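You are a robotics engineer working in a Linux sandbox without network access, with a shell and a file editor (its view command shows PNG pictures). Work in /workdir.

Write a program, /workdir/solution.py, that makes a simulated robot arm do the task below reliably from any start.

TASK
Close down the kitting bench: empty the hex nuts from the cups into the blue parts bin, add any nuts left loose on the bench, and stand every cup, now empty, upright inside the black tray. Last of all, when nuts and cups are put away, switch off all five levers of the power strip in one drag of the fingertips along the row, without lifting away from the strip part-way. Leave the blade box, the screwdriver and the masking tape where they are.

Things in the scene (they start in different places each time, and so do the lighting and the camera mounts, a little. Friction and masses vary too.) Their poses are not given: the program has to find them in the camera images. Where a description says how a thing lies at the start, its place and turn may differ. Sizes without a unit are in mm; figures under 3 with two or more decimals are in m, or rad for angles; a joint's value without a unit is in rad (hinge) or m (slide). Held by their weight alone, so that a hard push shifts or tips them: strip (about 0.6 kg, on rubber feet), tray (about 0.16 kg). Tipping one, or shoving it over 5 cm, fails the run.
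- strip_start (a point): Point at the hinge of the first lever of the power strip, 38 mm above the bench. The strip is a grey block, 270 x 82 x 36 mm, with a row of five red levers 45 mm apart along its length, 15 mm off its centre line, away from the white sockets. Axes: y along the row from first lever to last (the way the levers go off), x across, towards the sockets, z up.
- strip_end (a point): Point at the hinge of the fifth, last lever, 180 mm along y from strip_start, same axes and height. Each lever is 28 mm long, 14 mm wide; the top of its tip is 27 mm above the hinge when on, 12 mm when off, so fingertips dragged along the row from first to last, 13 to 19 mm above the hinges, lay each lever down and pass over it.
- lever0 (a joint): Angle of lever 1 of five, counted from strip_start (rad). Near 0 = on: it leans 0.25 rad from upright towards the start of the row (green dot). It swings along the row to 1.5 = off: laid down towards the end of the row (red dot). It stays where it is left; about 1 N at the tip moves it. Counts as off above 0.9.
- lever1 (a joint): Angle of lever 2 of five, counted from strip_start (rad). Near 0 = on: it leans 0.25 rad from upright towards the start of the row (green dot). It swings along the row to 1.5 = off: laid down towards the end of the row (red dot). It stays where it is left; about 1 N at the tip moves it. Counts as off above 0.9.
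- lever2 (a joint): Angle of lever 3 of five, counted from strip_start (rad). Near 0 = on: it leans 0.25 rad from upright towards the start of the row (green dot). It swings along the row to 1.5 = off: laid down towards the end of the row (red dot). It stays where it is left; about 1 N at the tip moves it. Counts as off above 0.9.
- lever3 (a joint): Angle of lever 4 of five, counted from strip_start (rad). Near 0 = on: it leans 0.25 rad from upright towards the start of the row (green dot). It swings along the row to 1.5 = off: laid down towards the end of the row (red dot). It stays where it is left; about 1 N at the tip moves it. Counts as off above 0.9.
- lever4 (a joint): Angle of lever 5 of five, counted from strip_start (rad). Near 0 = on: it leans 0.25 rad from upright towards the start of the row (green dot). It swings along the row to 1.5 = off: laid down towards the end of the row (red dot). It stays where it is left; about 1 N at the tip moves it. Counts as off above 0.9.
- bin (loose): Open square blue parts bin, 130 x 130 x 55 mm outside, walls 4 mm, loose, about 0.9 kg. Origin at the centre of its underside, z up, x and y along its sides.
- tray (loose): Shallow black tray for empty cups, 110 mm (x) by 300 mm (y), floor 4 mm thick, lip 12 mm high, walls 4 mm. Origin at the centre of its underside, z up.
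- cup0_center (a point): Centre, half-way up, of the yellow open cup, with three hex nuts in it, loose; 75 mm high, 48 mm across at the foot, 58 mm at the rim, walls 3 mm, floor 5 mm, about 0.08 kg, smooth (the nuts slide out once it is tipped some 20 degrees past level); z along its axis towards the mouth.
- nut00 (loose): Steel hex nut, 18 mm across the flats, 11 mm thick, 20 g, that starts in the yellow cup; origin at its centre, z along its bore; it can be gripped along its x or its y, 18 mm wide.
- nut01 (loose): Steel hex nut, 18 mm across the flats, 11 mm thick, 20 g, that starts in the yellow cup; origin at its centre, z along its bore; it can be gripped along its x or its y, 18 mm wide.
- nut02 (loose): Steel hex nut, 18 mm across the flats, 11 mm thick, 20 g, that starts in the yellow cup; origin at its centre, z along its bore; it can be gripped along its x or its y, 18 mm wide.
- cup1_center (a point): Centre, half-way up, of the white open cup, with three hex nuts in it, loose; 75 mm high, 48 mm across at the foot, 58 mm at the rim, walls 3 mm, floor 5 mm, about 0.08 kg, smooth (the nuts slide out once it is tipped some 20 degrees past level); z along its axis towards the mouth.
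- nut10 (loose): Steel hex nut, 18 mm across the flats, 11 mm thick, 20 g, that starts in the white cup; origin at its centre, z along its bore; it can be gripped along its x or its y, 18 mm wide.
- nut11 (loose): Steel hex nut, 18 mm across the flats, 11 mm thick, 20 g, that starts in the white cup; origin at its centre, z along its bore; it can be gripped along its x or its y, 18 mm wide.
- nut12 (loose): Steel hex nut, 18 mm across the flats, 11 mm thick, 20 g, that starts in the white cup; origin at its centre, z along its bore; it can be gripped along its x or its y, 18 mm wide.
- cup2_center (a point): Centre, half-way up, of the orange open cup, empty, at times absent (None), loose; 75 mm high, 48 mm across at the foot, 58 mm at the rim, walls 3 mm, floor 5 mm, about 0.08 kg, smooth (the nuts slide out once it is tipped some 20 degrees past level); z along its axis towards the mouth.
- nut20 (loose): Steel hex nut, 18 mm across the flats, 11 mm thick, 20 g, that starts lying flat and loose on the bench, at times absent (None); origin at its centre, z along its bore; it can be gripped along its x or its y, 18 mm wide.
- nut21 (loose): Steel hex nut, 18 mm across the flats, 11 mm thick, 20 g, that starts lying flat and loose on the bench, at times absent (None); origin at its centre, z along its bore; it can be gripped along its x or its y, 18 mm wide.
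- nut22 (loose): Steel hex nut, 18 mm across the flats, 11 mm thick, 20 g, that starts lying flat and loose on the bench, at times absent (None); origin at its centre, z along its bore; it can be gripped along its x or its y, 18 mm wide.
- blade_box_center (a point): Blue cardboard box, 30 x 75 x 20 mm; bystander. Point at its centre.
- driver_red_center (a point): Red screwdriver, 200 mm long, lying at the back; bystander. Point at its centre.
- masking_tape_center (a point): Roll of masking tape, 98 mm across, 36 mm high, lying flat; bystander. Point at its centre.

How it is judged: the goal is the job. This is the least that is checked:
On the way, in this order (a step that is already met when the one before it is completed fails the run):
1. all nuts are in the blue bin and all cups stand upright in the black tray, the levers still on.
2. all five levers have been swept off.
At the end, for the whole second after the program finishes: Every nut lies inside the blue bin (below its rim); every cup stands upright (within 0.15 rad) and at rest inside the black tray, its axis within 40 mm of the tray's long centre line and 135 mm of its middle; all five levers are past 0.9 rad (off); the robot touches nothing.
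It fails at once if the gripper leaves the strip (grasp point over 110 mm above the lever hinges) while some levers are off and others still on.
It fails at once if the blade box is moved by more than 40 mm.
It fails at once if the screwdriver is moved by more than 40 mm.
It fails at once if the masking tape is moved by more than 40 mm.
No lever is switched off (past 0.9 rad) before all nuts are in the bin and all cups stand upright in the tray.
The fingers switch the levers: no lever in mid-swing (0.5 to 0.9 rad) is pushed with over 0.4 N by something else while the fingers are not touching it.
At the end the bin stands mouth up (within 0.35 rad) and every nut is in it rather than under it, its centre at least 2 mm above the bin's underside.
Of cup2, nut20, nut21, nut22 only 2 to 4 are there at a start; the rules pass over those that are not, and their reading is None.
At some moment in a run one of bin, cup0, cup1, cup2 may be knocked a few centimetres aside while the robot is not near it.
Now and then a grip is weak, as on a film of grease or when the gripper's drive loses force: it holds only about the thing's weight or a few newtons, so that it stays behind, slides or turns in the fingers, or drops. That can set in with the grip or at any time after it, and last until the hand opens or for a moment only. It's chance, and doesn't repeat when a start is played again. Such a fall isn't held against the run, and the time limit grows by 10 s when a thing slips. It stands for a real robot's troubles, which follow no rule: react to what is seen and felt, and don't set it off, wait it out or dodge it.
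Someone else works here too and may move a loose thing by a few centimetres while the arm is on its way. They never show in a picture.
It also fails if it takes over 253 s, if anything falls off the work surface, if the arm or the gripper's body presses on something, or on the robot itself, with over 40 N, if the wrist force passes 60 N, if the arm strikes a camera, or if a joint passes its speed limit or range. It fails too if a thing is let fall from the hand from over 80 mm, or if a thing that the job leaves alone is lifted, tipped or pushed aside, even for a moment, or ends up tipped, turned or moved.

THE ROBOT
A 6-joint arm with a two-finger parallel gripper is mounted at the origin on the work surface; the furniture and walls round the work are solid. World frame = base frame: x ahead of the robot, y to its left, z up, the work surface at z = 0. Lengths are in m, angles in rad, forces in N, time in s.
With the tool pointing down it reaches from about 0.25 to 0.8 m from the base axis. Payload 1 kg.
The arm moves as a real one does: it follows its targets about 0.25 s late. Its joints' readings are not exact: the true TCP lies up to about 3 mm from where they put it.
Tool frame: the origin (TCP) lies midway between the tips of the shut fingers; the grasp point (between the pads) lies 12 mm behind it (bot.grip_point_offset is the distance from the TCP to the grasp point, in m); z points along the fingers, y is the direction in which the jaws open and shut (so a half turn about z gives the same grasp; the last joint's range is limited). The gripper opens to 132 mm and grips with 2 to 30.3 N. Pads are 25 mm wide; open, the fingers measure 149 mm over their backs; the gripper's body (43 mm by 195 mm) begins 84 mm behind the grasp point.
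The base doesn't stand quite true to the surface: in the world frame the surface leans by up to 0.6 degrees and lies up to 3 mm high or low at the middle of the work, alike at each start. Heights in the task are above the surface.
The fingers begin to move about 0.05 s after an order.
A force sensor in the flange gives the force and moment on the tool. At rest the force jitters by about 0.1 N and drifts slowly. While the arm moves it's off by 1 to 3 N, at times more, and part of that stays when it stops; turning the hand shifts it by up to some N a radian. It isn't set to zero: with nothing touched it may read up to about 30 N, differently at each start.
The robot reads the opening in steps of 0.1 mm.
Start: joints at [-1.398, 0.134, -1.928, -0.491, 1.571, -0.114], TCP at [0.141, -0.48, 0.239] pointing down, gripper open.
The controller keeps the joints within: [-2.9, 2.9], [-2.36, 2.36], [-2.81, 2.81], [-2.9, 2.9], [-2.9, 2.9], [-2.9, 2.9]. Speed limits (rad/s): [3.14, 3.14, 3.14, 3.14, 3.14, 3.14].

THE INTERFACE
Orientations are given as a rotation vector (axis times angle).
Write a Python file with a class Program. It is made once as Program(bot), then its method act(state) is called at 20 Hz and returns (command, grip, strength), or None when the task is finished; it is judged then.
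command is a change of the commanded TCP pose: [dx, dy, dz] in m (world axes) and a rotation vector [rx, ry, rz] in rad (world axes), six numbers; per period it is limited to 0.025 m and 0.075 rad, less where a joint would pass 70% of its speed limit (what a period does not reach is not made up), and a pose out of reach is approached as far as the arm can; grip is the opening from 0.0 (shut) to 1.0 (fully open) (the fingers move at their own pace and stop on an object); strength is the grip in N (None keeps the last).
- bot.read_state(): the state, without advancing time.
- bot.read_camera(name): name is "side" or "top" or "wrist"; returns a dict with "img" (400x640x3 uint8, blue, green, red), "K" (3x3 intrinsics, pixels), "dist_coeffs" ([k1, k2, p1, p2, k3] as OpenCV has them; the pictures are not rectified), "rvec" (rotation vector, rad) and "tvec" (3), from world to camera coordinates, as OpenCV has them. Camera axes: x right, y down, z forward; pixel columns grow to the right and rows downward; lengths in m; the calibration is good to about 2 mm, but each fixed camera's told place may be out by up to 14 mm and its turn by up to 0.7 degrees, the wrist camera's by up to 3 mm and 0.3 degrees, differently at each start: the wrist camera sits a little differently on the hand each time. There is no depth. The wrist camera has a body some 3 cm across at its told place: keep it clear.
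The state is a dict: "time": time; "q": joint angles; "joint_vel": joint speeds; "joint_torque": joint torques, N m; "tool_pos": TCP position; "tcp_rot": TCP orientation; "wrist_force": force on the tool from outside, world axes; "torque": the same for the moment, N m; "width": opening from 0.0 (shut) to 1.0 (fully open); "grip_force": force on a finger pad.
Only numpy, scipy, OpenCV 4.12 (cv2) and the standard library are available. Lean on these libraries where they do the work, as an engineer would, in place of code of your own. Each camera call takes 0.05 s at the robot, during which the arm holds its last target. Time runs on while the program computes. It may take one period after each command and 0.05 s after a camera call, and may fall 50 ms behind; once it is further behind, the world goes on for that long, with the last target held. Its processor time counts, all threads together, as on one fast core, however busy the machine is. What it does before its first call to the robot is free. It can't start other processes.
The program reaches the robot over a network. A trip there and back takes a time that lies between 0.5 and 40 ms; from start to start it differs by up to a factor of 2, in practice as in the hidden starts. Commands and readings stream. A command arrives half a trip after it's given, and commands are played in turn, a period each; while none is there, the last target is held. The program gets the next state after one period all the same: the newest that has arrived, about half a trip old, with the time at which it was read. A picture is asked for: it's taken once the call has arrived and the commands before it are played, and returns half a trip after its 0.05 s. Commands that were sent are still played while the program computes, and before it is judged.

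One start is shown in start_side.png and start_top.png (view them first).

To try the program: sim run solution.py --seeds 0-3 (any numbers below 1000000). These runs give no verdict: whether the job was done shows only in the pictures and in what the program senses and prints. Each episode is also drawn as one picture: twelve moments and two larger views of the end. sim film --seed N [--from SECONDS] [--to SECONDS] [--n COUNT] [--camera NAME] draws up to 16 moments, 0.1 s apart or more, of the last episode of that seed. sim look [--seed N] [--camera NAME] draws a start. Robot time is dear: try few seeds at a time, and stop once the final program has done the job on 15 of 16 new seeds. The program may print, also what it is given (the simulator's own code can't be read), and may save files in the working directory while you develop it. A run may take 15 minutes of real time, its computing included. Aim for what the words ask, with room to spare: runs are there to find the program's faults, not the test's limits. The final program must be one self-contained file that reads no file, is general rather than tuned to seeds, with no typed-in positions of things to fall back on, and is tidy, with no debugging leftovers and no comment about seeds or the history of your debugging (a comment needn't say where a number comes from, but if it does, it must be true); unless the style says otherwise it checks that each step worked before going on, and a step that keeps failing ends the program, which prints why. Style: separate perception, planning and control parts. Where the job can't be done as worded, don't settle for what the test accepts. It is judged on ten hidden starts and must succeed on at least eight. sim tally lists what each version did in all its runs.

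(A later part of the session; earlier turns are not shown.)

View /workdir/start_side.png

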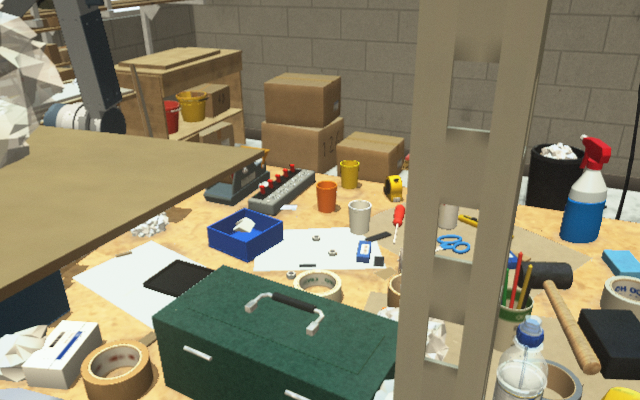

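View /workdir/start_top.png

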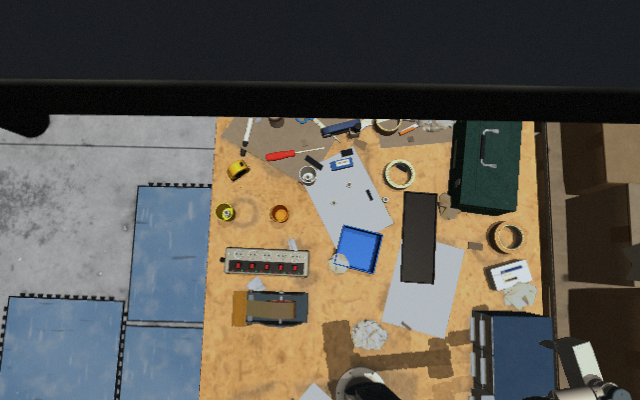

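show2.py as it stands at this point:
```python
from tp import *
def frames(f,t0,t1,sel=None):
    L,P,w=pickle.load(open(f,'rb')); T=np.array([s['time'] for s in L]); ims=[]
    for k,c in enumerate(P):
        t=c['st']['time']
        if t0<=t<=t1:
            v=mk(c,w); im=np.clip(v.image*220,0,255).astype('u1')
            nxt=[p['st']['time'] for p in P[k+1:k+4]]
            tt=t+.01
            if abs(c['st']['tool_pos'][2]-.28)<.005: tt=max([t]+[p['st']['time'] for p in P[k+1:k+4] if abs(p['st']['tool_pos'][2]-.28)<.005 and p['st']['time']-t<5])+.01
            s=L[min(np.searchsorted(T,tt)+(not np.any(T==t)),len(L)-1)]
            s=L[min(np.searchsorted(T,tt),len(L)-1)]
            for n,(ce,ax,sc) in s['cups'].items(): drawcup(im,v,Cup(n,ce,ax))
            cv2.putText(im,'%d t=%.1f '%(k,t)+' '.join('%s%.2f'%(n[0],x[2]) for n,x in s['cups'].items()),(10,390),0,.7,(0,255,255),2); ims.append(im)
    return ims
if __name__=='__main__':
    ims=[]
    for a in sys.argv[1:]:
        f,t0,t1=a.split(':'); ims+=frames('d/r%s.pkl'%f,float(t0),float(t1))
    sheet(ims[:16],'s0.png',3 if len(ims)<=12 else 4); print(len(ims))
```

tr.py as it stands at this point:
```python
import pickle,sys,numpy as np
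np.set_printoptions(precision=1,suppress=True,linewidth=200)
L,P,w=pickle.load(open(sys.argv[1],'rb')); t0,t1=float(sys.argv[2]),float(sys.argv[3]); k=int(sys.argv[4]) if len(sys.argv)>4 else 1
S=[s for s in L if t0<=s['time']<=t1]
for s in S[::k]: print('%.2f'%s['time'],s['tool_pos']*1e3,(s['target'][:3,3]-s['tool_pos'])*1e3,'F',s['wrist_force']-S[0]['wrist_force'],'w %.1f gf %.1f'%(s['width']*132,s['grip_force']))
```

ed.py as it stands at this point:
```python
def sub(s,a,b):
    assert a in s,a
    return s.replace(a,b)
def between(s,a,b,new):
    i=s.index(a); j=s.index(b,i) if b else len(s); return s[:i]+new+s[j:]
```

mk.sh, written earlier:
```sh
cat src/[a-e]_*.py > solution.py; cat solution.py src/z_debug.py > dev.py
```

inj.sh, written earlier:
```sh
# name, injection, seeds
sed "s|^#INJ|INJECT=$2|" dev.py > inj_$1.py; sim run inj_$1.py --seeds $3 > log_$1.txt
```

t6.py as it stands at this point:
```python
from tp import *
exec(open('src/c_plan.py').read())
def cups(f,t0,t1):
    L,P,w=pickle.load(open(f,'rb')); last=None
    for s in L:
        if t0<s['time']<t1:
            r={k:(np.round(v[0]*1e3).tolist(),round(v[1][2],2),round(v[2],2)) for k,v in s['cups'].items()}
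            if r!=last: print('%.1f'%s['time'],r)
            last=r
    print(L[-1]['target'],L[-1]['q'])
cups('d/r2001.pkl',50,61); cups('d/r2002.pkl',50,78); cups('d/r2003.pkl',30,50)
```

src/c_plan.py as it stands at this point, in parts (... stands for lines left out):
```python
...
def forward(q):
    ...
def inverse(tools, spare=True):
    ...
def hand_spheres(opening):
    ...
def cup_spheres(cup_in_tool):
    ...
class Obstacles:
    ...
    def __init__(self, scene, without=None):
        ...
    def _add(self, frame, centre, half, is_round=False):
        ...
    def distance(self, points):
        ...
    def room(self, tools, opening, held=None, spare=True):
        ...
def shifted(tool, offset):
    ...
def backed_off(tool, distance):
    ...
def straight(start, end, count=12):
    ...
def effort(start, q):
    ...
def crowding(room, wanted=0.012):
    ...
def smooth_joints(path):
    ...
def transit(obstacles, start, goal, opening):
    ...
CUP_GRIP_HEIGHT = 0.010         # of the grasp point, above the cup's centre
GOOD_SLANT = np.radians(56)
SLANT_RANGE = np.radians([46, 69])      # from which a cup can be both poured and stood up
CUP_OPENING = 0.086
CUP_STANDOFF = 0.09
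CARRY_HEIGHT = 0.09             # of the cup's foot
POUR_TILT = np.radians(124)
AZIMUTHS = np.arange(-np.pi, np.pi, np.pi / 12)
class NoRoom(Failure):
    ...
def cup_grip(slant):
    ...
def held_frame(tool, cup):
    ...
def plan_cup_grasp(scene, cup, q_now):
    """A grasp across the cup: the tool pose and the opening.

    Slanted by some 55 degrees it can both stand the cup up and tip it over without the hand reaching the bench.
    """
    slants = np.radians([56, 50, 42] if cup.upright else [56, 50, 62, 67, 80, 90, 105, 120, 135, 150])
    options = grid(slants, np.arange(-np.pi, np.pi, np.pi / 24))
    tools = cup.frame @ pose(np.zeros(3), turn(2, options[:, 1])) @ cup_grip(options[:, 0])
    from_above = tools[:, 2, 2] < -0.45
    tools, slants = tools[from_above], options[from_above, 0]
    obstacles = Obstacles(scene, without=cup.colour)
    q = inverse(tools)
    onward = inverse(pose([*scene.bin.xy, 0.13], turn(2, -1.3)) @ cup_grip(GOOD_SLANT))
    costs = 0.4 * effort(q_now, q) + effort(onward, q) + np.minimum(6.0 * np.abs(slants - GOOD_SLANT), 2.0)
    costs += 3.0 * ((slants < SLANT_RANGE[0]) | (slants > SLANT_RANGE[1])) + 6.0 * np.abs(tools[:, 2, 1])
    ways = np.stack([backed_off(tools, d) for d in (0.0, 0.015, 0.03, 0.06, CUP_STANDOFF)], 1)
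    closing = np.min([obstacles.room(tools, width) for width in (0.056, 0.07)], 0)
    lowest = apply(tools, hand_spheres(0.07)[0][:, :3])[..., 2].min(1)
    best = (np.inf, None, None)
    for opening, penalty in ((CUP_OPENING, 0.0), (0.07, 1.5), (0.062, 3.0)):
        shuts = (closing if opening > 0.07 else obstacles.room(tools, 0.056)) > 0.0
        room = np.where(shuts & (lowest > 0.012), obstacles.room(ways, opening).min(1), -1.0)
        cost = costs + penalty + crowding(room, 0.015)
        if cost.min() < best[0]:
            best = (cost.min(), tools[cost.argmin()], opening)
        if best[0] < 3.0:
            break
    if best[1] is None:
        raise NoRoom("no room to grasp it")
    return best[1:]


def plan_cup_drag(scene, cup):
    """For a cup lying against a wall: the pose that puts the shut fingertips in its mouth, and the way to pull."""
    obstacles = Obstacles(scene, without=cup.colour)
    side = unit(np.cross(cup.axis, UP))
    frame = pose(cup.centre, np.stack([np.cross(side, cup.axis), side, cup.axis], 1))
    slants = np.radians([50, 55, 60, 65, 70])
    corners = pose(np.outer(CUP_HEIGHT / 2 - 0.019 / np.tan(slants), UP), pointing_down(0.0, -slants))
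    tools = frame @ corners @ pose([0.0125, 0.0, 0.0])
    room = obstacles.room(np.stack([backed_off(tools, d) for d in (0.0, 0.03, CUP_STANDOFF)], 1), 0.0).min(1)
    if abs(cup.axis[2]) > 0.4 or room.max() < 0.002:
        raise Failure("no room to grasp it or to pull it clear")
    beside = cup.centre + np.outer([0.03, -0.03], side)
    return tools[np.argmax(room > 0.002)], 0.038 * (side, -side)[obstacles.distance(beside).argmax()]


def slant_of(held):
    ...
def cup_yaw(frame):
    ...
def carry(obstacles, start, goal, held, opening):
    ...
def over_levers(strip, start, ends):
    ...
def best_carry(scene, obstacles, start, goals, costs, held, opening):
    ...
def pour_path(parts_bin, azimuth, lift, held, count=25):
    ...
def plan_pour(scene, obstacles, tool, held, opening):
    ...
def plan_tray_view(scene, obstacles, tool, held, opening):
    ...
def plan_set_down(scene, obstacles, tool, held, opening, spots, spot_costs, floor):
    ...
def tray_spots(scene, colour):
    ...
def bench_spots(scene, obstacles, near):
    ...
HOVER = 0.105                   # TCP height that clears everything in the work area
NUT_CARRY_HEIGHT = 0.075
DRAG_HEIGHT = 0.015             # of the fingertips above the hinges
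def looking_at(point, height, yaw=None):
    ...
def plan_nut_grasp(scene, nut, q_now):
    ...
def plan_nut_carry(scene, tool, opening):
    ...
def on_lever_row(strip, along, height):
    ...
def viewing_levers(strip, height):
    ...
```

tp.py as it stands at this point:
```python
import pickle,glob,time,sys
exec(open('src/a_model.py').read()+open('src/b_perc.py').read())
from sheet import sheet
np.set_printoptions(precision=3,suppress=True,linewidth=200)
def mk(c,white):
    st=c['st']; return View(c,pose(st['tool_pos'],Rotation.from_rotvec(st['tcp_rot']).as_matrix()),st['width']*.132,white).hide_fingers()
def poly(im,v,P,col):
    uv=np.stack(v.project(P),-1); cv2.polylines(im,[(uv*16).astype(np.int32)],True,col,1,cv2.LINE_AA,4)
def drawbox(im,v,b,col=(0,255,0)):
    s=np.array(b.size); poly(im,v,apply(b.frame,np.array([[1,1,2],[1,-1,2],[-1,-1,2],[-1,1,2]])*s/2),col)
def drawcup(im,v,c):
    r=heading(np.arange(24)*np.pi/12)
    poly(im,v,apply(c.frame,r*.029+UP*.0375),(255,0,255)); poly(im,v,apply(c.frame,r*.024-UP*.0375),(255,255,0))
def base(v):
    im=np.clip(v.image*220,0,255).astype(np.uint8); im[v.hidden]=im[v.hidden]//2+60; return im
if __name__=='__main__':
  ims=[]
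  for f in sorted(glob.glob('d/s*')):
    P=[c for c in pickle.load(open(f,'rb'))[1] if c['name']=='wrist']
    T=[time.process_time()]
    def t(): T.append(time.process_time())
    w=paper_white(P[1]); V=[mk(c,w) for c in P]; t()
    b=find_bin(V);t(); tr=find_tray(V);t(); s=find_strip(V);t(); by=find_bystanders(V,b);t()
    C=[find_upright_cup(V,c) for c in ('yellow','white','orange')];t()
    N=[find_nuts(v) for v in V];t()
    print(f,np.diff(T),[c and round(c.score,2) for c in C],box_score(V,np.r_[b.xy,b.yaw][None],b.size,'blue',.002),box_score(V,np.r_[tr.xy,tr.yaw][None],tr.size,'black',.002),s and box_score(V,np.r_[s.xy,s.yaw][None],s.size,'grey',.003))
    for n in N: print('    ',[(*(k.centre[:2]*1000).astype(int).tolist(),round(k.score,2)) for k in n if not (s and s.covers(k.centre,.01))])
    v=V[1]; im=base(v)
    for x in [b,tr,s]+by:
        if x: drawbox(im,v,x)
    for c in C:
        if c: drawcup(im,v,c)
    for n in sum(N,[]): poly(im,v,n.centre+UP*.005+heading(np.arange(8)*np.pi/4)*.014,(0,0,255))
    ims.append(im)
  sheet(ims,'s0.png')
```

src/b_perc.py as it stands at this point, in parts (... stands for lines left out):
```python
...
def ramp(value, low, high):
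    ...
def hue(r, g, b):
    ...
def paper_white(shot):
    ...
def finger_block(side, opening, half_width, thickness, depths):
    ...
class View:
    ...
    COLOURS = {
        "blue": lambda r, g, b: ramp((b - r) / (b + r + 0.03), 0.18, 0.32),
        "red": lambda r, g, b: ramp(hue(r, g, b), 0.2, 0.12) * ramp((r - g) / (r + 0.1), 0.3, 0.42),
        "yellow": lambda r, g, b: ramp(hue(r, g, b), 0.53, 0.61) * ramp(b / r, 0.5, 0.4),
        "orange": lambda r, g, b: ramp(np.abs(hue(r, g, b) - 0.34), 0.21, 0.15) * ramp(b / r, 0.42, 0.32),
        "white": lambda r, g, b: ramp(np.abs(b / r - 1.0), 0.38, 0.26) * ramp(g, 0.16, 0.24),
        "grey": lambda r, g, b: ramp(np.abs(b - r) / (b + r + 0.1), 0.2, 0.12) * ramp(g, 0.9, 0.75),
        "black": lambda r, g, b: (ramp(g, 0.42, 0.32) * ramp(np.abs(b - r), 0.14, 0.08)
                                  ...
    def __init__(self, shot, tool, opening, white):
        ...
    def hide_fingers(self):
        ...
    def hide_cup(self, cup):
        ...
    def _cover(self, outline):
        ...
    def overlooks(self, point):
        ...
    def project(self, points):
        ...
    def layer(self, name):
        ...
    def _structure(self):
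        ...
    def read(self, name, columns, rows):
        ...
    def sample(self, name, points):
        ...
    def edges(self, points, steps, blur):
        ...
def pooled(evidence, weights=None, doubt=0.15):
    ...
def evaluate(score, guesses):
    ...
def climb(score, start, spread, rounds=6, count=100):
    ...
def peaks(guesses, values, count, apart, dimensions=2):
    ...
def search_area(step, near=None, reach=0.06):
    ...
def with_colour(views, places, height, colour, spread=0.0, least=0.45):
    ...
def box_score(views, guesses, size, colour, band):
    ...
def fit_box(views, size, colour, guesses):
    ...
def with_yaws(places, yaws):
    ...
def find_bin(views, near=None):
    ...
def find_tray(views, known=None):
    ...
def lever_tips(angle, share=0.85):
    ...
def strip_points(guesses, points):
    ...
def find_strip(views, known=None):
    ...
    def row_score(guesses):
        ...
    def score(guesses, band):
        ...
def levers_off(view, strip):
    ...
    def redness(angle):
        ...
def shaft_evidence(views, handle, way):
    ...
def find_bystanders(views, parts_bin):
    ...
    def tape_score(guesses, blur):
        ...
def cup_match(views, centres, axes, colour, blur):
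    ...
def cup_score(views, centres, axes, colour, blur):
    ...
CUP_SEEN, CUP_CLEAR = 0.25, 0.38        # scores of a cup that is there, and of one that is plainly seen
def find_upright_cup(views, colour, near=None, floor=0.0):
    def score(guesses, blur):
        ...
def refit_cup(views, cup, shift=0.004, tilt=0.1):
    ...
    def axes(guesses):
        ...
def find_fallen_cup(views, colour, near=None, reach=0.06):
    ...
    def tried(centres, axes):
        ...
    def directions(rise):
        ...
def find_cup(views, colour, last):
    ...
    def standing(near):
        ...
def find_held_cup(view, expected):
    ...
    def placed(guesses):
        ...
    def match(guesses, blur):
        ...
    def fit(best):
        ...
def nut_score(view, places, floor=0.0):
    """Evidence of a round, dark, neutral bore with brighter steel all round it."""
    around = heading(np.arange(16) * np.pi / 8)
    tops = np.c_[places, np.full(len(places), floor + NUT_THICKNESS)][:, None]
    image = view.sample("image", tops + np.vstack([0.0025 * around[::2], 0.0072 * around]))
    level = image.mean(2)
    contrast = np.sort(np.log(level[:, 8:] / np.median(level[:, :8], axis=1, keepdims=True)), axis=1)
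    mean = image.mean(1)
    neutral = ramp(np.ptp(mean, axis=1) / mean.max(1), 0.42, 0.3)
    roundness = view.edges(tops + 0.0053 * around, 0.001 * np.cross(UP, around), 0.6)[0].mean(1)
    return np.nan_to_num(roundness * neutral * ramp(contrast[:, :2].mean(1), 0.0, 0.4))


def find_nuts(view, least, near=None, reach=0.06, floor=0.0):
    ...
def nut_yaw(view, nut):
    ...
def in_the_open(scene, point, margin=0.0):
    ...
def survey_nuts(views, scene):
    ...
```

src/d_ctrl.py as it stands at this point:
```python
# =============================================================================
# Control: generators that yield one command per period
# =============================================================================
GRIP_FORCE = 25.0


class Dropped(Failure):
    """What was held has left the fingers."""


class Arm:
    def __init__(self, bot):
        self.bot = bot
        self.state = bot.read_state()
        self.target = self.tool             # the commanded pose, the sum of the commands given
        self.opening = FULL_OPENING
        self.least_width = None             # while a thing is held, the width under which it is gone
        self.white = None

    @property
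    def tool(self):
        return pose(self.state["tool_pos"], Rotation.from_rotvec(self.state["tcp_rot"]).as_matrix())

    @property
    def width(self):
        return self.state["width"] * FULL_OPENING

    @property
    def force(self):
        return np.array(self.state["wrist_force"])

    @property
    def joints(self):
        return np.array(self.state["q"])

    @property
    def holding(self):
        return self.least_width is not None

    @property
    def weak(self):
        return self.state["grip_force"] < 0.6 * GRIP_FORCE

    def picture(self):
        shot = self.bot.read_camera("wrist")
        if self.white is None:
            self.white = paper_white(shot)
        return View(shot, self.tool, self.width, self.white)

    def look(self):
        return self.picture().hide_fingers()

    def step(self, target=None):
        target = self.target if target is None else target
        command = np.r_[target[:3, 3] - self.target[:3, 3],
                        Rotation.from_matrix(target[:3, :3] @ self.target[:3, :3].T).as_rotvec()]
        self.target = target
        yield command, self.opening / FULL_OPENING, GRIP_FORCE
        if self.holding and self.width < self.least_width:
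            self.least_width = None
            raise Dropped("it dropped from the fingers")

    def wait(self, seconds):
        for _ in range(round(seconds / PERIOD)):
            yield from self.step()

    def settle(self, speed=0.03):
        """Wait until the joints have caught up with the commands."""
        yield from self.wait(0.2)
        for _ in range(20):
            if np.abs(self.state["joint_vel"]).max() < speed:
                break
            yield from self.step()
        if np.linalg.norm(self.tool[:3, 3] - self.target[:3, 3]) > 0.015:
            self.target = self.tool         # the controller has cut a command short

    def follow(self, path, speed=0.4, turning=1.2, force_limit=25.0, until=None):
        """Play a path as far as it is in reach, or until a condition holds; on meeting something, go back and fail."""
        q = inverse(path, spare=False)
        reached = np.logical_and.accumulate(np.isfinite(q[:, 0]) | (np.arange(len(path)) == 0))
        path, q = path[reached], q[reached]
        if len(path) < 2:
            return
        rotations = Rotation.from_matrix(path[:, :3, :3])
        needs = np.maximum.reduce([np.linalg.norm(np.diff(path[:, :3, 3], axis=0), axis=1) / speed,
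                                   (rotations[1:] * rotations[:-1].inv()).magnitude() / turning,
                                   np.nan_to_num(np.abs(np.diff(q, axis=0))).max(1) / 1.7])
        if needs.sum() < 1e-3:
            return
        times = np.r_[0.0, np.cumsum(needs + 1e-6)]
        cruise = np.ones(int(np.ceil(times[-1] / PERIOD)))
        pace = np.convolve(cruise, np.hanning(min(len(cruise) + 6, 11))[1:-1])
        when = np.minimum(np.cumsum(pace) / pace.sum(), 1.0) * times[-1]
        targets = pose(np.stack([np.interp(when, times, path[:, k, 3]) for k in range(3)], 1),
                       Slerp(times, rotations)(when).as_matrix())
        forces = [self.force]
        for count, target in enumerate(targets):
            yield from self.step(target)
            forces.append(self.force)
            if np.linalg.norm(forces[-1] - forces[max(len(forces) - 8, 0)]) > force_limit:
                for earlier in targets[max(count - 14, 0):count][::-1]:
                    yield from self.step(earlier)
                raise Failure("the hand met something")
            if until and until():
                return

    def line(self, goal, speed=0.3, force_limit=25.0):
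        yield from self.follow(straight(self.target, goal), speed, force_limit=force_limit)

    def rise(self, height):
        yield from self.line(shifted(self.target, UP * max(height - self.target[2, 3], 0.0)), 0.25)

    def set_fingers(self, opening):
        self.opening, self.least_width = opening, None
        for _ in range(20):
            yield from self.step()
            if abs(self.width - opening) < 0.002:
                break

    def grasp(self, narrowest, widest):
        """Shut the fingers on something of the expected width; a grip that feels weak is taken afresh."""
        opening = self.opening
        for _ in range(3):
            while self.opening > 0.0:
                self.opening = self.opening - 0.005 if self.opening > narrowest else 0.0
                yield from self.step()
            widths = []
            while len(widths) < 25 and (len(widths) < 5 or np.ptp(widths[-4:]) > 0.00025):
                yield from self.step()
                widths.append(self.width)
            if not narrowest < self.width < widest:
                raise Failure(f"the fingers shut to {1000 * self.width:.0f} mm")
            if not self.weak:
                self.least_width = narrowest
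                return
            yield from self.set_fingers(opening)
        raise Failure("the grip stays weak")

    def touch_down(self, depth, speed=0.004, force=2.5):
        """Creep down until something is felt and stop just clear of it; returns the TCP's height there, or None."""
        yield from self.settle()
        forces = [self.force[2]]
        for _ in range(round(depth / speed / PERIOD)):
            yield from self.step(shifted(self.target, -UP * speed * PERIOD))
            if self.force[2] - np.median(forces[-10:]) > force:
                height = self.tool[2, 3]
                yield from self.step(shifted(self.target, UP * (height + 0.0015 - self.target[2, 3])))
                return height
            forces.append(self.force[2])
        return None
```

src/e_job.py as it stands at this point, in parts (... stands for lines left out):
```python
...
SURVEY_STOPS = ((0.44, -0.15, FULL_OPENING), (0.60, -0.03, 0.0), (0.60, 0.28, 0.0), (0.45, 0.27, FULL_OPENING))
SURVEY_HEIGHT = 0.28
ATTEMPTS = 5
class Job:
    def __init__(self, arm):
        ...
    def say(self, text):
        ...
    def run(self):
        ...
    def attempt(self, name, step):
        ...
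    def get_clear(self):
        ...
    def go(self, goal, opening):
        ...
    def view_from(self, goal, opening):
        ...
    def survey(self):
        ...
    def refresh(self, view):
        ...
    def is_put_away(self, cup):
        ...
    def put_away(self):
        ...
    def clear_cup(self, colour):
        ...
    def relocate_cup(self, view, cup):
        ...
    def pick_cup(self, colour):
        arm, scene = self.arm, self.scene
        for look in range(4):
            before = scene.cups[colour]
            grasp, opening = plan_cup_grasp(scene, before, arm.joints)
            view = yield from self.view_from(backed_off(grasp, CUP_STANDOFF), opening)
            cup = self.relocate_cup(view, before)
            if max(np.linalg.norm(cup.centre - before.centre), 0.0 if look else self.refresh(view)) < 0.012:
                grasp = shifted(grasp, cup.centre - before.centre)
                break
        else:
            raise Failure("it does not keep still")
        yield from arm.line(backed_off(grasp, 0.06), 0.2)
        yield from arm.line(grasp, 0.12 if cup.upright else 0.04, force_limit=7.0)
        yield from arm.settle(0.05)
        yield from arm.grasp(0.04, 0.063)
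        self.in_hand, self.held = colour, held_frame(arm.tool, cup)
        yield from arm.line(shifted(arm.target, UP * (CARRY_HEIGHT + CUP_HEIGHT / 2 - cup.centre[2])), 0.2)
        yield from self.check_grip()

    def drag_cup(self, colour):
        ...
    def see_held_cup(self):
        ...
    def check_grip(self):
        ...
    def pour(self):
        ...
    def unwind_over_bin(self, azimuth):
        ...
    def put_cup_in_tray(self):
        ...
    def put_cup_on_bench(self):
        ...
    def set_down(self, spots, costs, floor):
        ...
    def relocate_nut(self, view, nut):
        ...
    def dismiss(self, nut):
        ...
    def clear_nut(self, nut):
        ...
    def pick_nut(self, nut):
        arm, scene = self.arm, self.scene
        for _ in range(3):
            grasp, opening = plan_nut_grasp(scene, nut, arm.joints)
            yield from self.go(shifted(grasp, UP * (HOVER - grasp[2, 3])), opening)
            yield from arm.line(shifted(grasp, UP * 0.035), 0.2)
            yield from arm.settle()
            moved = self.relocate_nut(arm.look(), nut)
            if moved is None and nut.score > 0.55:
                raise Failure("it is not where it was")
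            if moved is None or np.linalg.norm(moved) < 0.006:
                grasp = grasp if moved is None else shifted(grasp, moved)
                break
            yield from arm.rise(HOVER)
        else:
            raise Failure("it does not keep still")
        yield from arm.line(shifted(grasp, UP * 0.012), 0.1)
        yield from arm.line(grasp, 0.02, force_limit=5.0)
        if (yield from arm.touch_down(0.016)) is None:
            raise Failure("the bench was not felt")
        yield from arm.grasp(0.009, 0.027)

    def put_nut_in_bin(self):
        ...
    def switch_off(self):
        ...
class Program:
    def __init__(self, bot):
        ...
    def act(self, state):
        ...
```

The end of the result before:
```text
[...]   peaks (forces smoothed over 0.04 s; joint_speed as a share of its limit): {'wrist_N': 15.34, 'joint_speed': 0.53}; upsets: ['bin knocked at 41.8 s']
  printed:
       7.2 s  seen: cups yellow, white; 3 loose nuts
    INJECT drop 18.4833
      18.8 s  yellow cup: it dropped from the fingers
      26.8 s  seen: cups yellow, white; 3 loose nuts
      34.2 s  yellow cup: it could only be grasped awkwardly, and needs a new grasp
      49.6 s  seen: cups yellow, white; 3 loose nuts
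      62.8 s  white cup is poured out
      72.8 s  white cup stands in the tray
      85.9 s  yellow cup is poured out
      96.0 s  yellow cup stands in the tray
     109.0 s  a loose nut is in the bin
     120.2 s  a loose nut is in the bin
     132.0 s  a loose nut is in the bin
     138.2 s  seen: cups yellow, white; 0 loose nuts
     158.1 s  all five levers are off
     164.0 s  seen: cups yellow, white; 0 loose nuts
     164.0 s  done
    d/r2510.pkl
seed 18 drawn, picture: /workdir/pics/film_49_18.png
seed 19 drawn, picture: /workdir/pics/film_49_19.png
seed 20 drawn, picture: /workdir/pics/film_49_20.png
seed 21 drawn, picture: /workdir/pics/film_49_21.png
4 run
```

```bash
cd /workdir; python3 show2.py 2504:24:26 2504:30:42 2504:86:91 2506:21:23.5 2506:58:68 2508:111:115; python3 tr.py d/r2504.pkl 35.5 37.7 2; grep -B3 "114.5" log_b.txt
```

View /workdir/s0.png

```text
12
35.50 [570.6 -29.9  72.4] [-2.2  5.9 -9. ] F [0. 0. 0.] w 69.9 gf 0.0
35.60 [570.  -28.4  70.1] [-2.3  6.4 -9.8] F [-0.1  0.9 -1.2] w 69.9 gf 0.0
35.70 [569.2 -26.5  67.2] [ -2.2   6.6 -10.1] F [-0.7  0.8  0.3] w 69.9 gf 0.0
35.80 [568.5 -24.4  64.1] [ -2.2   6.6 -10.2] F [-0.4  1.   0.5] w 69.9 gf 0.0
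35.90 [567.8 -22.4  61. ] [ -2.2   6.7 -10.3] F [ 0.6  1.  -0.3] w 69.9 gf 0.0
36.00 [567.1 -20.3  57.8] [ -2.2   6.7 -10.3] F [0.2 0.7 0.5] w 69.9 gf 0.0
36.10 [566.5 -18.2  54.7] [ -2.2   6.7 -10.4] F [0.7 1.6 0. ] w 69.9 gf 0.0
36.20 [565.8 -16.1  51.5] [ -2.2   6.7 -10.4] F [-0.2  1.4 -0.5] w 69.9 gf 0.0
36.30 [565.1 -14.1  48.3] [ -2.2   6.7 -10.4] F [-0.5  1.3  0.5] w 69.9 gf 0.0
36.40 [564.4 -12.   45.1] [ -2.2   6.7 -10.4] F [-0.9  1.3 -0.4] w 69.9 gf 0.0
36.50 [563.7  -9.9  42. ] [ -2.2   6.7 -10.4] F [-0.8  2.5  0.3] w 69.9 gf 0.0
36.60 [563.   -7.8  38.8] [ -2.2   6.7 -10.4] F [0.2 0.6 0.6] w 69.9 gf 0.0
36.70 [562.3  -5.7  35.6] [-2.1  6.4 -9.9] F [-0.3  1.4  0.1] w 69.9 gf 0.0
36.80 [561.6  -3.7  32.4] [-1.8  5.4 -8.3] F [-0.7  0.4  0.3] w 69.9 gf 0.0
36.90 [562.1  -2.3  30.6] [-2.3  4.  -6.5] F [-3.1 -0.9 13.1] w 69.9 gf 6.6
37.00 [563.2  -1.4  30.3] [-3.   2.1 -4.6] F [-5.  -1.2 20.8] w 69.9 gf 10.3
37.10 [563.7  -0.9  30.1] [-3.  -0.2 -1.7] F [-6.5 -2.4 24.9] w 70.1 gf 12.4
37.20 [563.8  -0.9  30.1] [-2.3 -2.3  1.5] F [-6.7 -2.1 24.7] w 70.1 gf 12.5
37.30 [563.7  -0.9  30.1] [-1.5 -4.4  4.6] F [-4.6 -2.2 24.7] w 69.9 gf 12.3
37.40 [563.1  -0.6  30.2] [-0.3 -6.7  7.8] F [-0.8 -1.9 20.1] w 69.9 gf 10.0
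37.50 [562.1  -0.3  30.8] [ 1.4 -9.1 10.4] F [ 0.5 -0.6 10.8] w 69.9 gf 5.0
37.60 [560.5  -0.6  31.4] [ 3.4 -9.8 11.3] F [0.1 1.3 3.8] w 69.9 gf 1.7
37.70 [559.4  -2.4  32.9] [ 4.5 -8.1  9.8] F [-0.3  1.3 -1.3] w 71.8 gf 0.0
     108.6 s  DBG touch -1.132617931891469
     110.1 s  yellow cup stands in the tray
     113.0 s  DBG nut 0.69 [0.653 0.152 0.005] [0.937 0.538 0.   ] 27
     114.5 s  loose nut: it is not where it was
```

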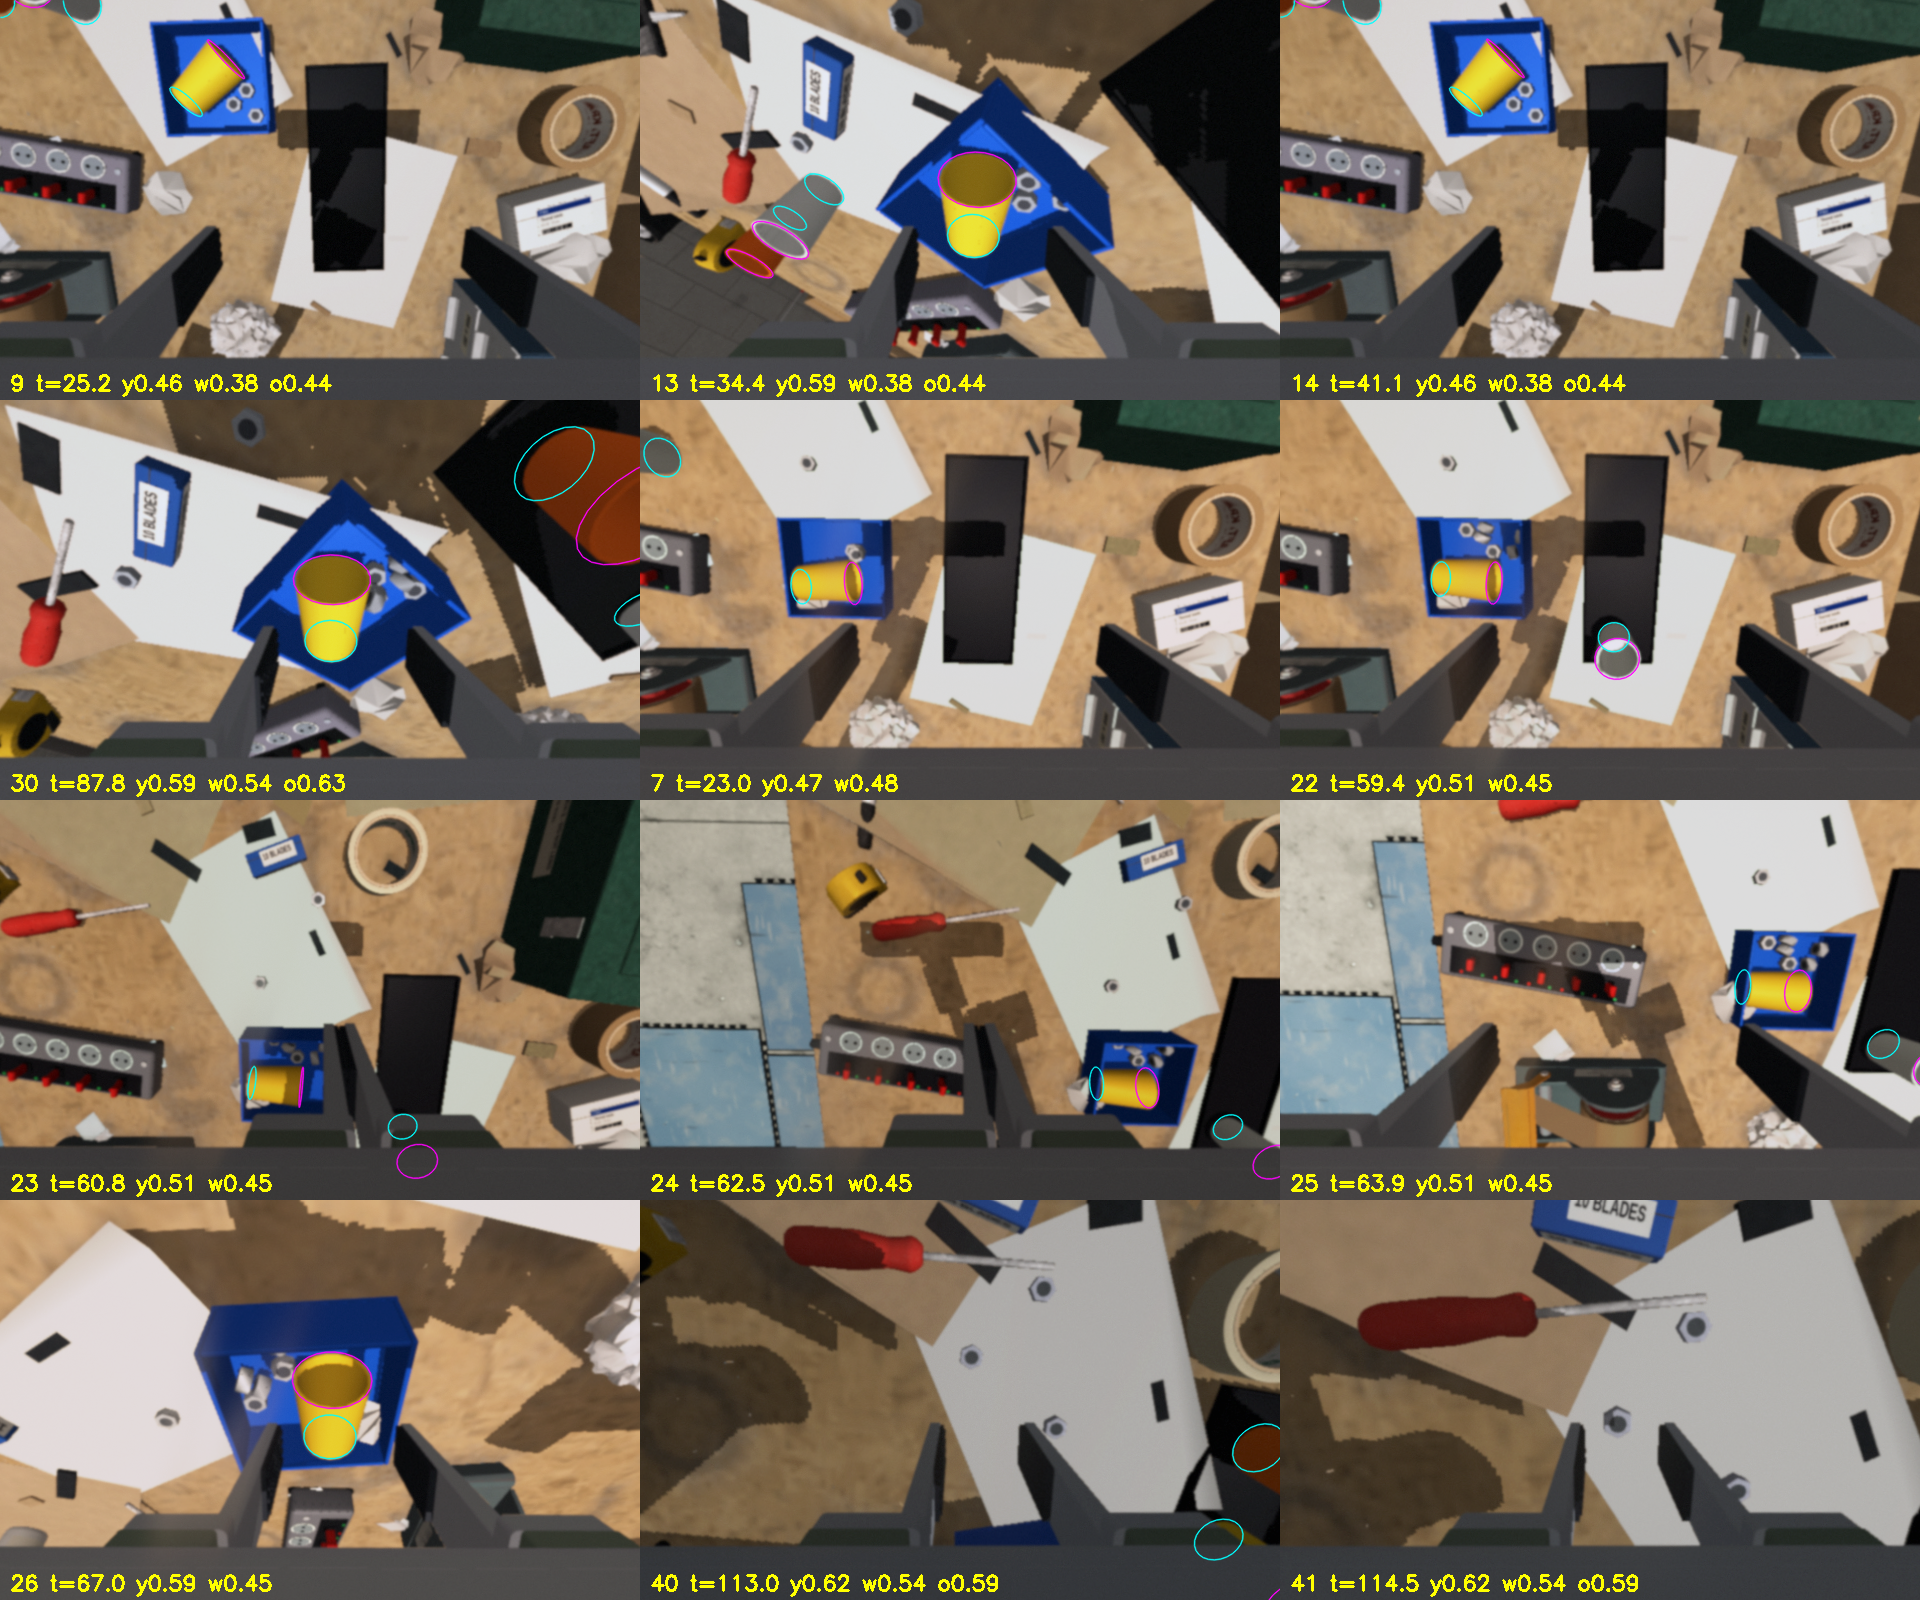

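```bash
cd /workdir; python3 - <<'E'
from ed import *
s=open('src/c_plan.py').read()
s=sub(s,"side = unit(np.cross(cup.axis, UP))","side = unit(np.cross(UP, cup.axis))")
s=sub(s,'''    from_above = tools''','''    if not cup.upright:
        tools = backed_off(tools, 0.004)
    from_above = tools''')
open('src/c_plan.py','w').write(s)
s=open('src/b_perc.py').read()
s=sub(s,"np.vstack([0.0025 * around[::2], 0.0072 * around])","np.vstack([0.003 * around, 0.0072 * around])")
s=sub(s,'''    level = image.mean(2)
    contrast = np.sort(np.log(level[:, 8:] / np.median(level[:, :8], axis=1, keepdims=True)), axis=1)
''','''    bore, steel = np.split(image.mean(2), 2, axis=1)
    contrast = np.sort(np.log(steel / np.minimum(bore, np.median(bore, axis=1, keepdims=True))), axis=1)
''')
s=sub(s,"ramp(contrast[:, :2].mean(1), 0.0, 0.4)","ramp(contrast[:, :3].mean(1), 0.03, 0.35)")
open('src/b_perc.py','w').write(s)
s=open('src/d_ctrl.py').read()
s=sub(s,'''class Arm:''','''class Blocked(Failure):
    """The hand met something, at the given pose."""

    def __init__(self, tool):
        super().__init__("the hand met something")
        self.tool = tool


class Arm:''')
s=sub(s,'''                for earlier in targets''','''                blocked = Blocked(self.tool)
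                for earlier in targets''')
s=sub(s,'raise Failure("the hand met something")','raise blocked')
open('src/d_ctrl.py','w').write(s)
s=open('src/e_job.py').read()
s=sub(s,'''        yield from arm.line(grasp, 0.12 if cup.upright else 0.04, force_limit=7.0)
''','''        try:
            yield from arm.line(grasp, 0.12 if cup.upright else 0.03, force_limit=7.0)
        except Blocked as blocked:
            short = np.linalg.norm((blocked.tool - grasp)[:3, 3]) + 0.003
            if short > 0.011:       # the pads would not reach the cup's axis
                raise
            yield from arm.line(backed_off(grasp, short), 0.03, force_limit=7.0)
''')
s=between(s,'''            if moved is None and nut.score > 0.55''','''            if moved is None or''','')
s=between(s,'''        yield from arm.line(shifted(grasp, UP * 0.012), 0.1)''','''        yield from arm.grasp(0.009''','''        floor = scene.floor(nut.centre)
        yield from arm.line(shifted(grasp, UP * (floor + NUT_THICKNESS + 0.005 - grasp[2, 3])), 0.08)
        height = yield from arm.touch_down(0.025, 0.005)
        if height is None or height > floor + 0.007:
            raise Failure("the fingertips did not come down on the bench")
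''')
open('src/e_job.py','w').write(s)
E
sh mk.sh; cat > t9.py <<'E'
from tp import *
for f,k in (('2508',41),('1635',17),('1635',20)):
    L,P,w=pickle.load(open('d/r%s.pkl'%f,'rb')); v=mk(P[k],w); print([(n.centre.round(3),round(n.score,2)) for n in find_nuts(v,.2,P[k]['st']['tool_pos'],.04)])
for f in sorted(glob.glob('d/s*')):
    P=[c for c in pickle.load(open(f,'rb'))[1] if c['name']=='wrist']
    w=paper_white(P[1]); V=[mk(c,w) for c in P]
    S=Scene(find_bin(V),find_tray(V),find_strip(V)); S.bystanders=find_bystanders(V,S.bin)
    for c in ('yellow','white','orange'):
        k=find_upright_cup(V,c)
        if k and k.score>.27: S.cups[c]=k
    N,fl=survey_nuts(V,S); print([(*(n.centre[:2]*1e3).astype(int).tolist(),round(n.score,2)) for n in N],fl)
E
OMP_NUM_THREADS=1 python3 t9.py
cp dev.py dev0.py; cat >> dev.py <<'E'
_pg=plan_cup_grasp; _once=[]
def plan_cup_grasp(scene,cup,q):
    if abs(cup.axis[2])<.3 and not _once: _once.append(1); raise NoRoom('forced')
    return _pg(scene,cup,q)
E
sh inj.sh b "('drop',lambda j,a:j.in_hand and (a.tool@j.held)[2,2]<-0.4,0.5)" 18-19; sh mk.sh
grep -v "DBG" log_b.txt -h
```

```text
[(array([0.653, 0.152, 0.006]), 0.6)]
[(array([ 0.64 , -0.093,  0.006]), 0.66)]
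[(array([0.696, 0.165, 0.006]), 0.63)]
[(569, -86, 0.59)] {'yellow', 'white'}
[(562, 124, 0.68), (557, 1, 0.67)] {'yellow', 'white'}
[(567, 10, 0.66), (600, 118, 0.65), (528, -45, 0.64)] {'yellow', 'white'}
[(680, 91, 0.7), (643, -66, 0.68), (701, -52, 0.67)] {'yellow', 'white'}
[(665, 64, 0.66), (651, -48, 0.65)] {'yellow', 'white'}
[(613, 130, 0.67), (540, 141, 0.66)] {'yellow', 'white'}
[(665, 112, 0.69), (657, 178, 0.68), (694, -15, 0.68)] {'yellow', 'white'}
[(713, 25, 0.69), (661, -75, 0.67), (764, 186, 0.42)] {'yellow', 'white'}
[(696, 111, 0.68), (683, -56, 0.65)] {'yellow', 'white'}
[(694, -20, 0.67), (575, 63, 0.65)] {'yellow', 'white'}
[(653, 152, 0.67), (713, 102, 0.67), (600, 70, 0.65), (717, 149, 0.42)] {'white'}
[(689, -22, 0.64), (531, 0, 0.63), (516, -53, 0.61)] {'yellow', 'white'}
seed 18: ran (194.8 s, 6.83 s of it while the program computed)
  peaks (forces smoothed over 0.04 s; joint_speed as a share of its limit): {'wrist_N': 11.28, 'joint_speed': 0.51}; upsets: ['cup0 knocked at 7.2 s', 'bin was moved 35 mm at 36.4 s']
  printed:
       7.0 s  seen: cups yellow, white, orange; 3 loose nuts
      14.8 s  yellow cup: the grip has gone weak
      27.8 s  seen: cups yellow, white, orange; 3 loose nuts
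    INJECT drop 40.8833
      41.2 s  yellow cup: it dropped from the fingers
      49.4 s  seen: cups yellow, white, orange; 3 loose nuts
      63.5 s  white cup is poured out
      73.3 s  white cup stands in the tray
      87.8 s  orange cup stands in the tray
      97.8 s  yellow cup: forced
     105.8 s  seen: cups yellow, white, orange; 2 loose nuts
     121.0 s  yellow cup is poured out
     130.7 s  yellow cup stands in the tray
     146.1 s  a loose nut is in the bin
     159.3 s  a loose nut is in the bin
     165.2 s  seen: cups yellow, white, orange; 1 loose nuts
     167.3 s  a mark on the bench is no nut
     186.7 s  all five levers are off
     192.6 s  seen: cups yellow, white, orange; 0 loose nuts
     192.6 s  done
    d/r2646.pkl
seed 19: ran (107.85 s, 4.51 s of it while the program computed)
  peaks (forces smoothed over 0.04 s; joint_speed as a share of its limit): {'wrist_N': 22.36, 'joint_speed': 0.49}; upsets: ['cup1 knocked at 15.2 s']
  printed:
       7.1 s  seen: cups yellow, white; 2 loose nuts
    INJECT drop 18.8667
      19.2 s  yellow cup: it dropped from the fingers
      26.9 s  seen: cups yellow, white; 2 loose nuts
      36.8 s  yellow cup: forced
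      45.2 s  seen: cups yellow, white; 2 loose nuts
      57.3 s  white cup is poured out
      67.3 s  white cup stands in the tray
      73.7 s  yellow cup: the hand met something
      81.8 s  seen: cups yellow, white; 2 loose nuts
      88.7 s  yellow cup: the hand met something
      97.6 s  seen: cups yellow, white; 2 loose nuts
     104.5 s  yellow cup: the hand met something
     106.2 s  stopped: yellow cup keeps failing: the hand met something
    d/r2645.pkl
seed 18 drawn, picture: /workdir/pics/film_51_18.png
seed 19 drawn, picture: /workdir/pics/film_51_19.png
2 run
```

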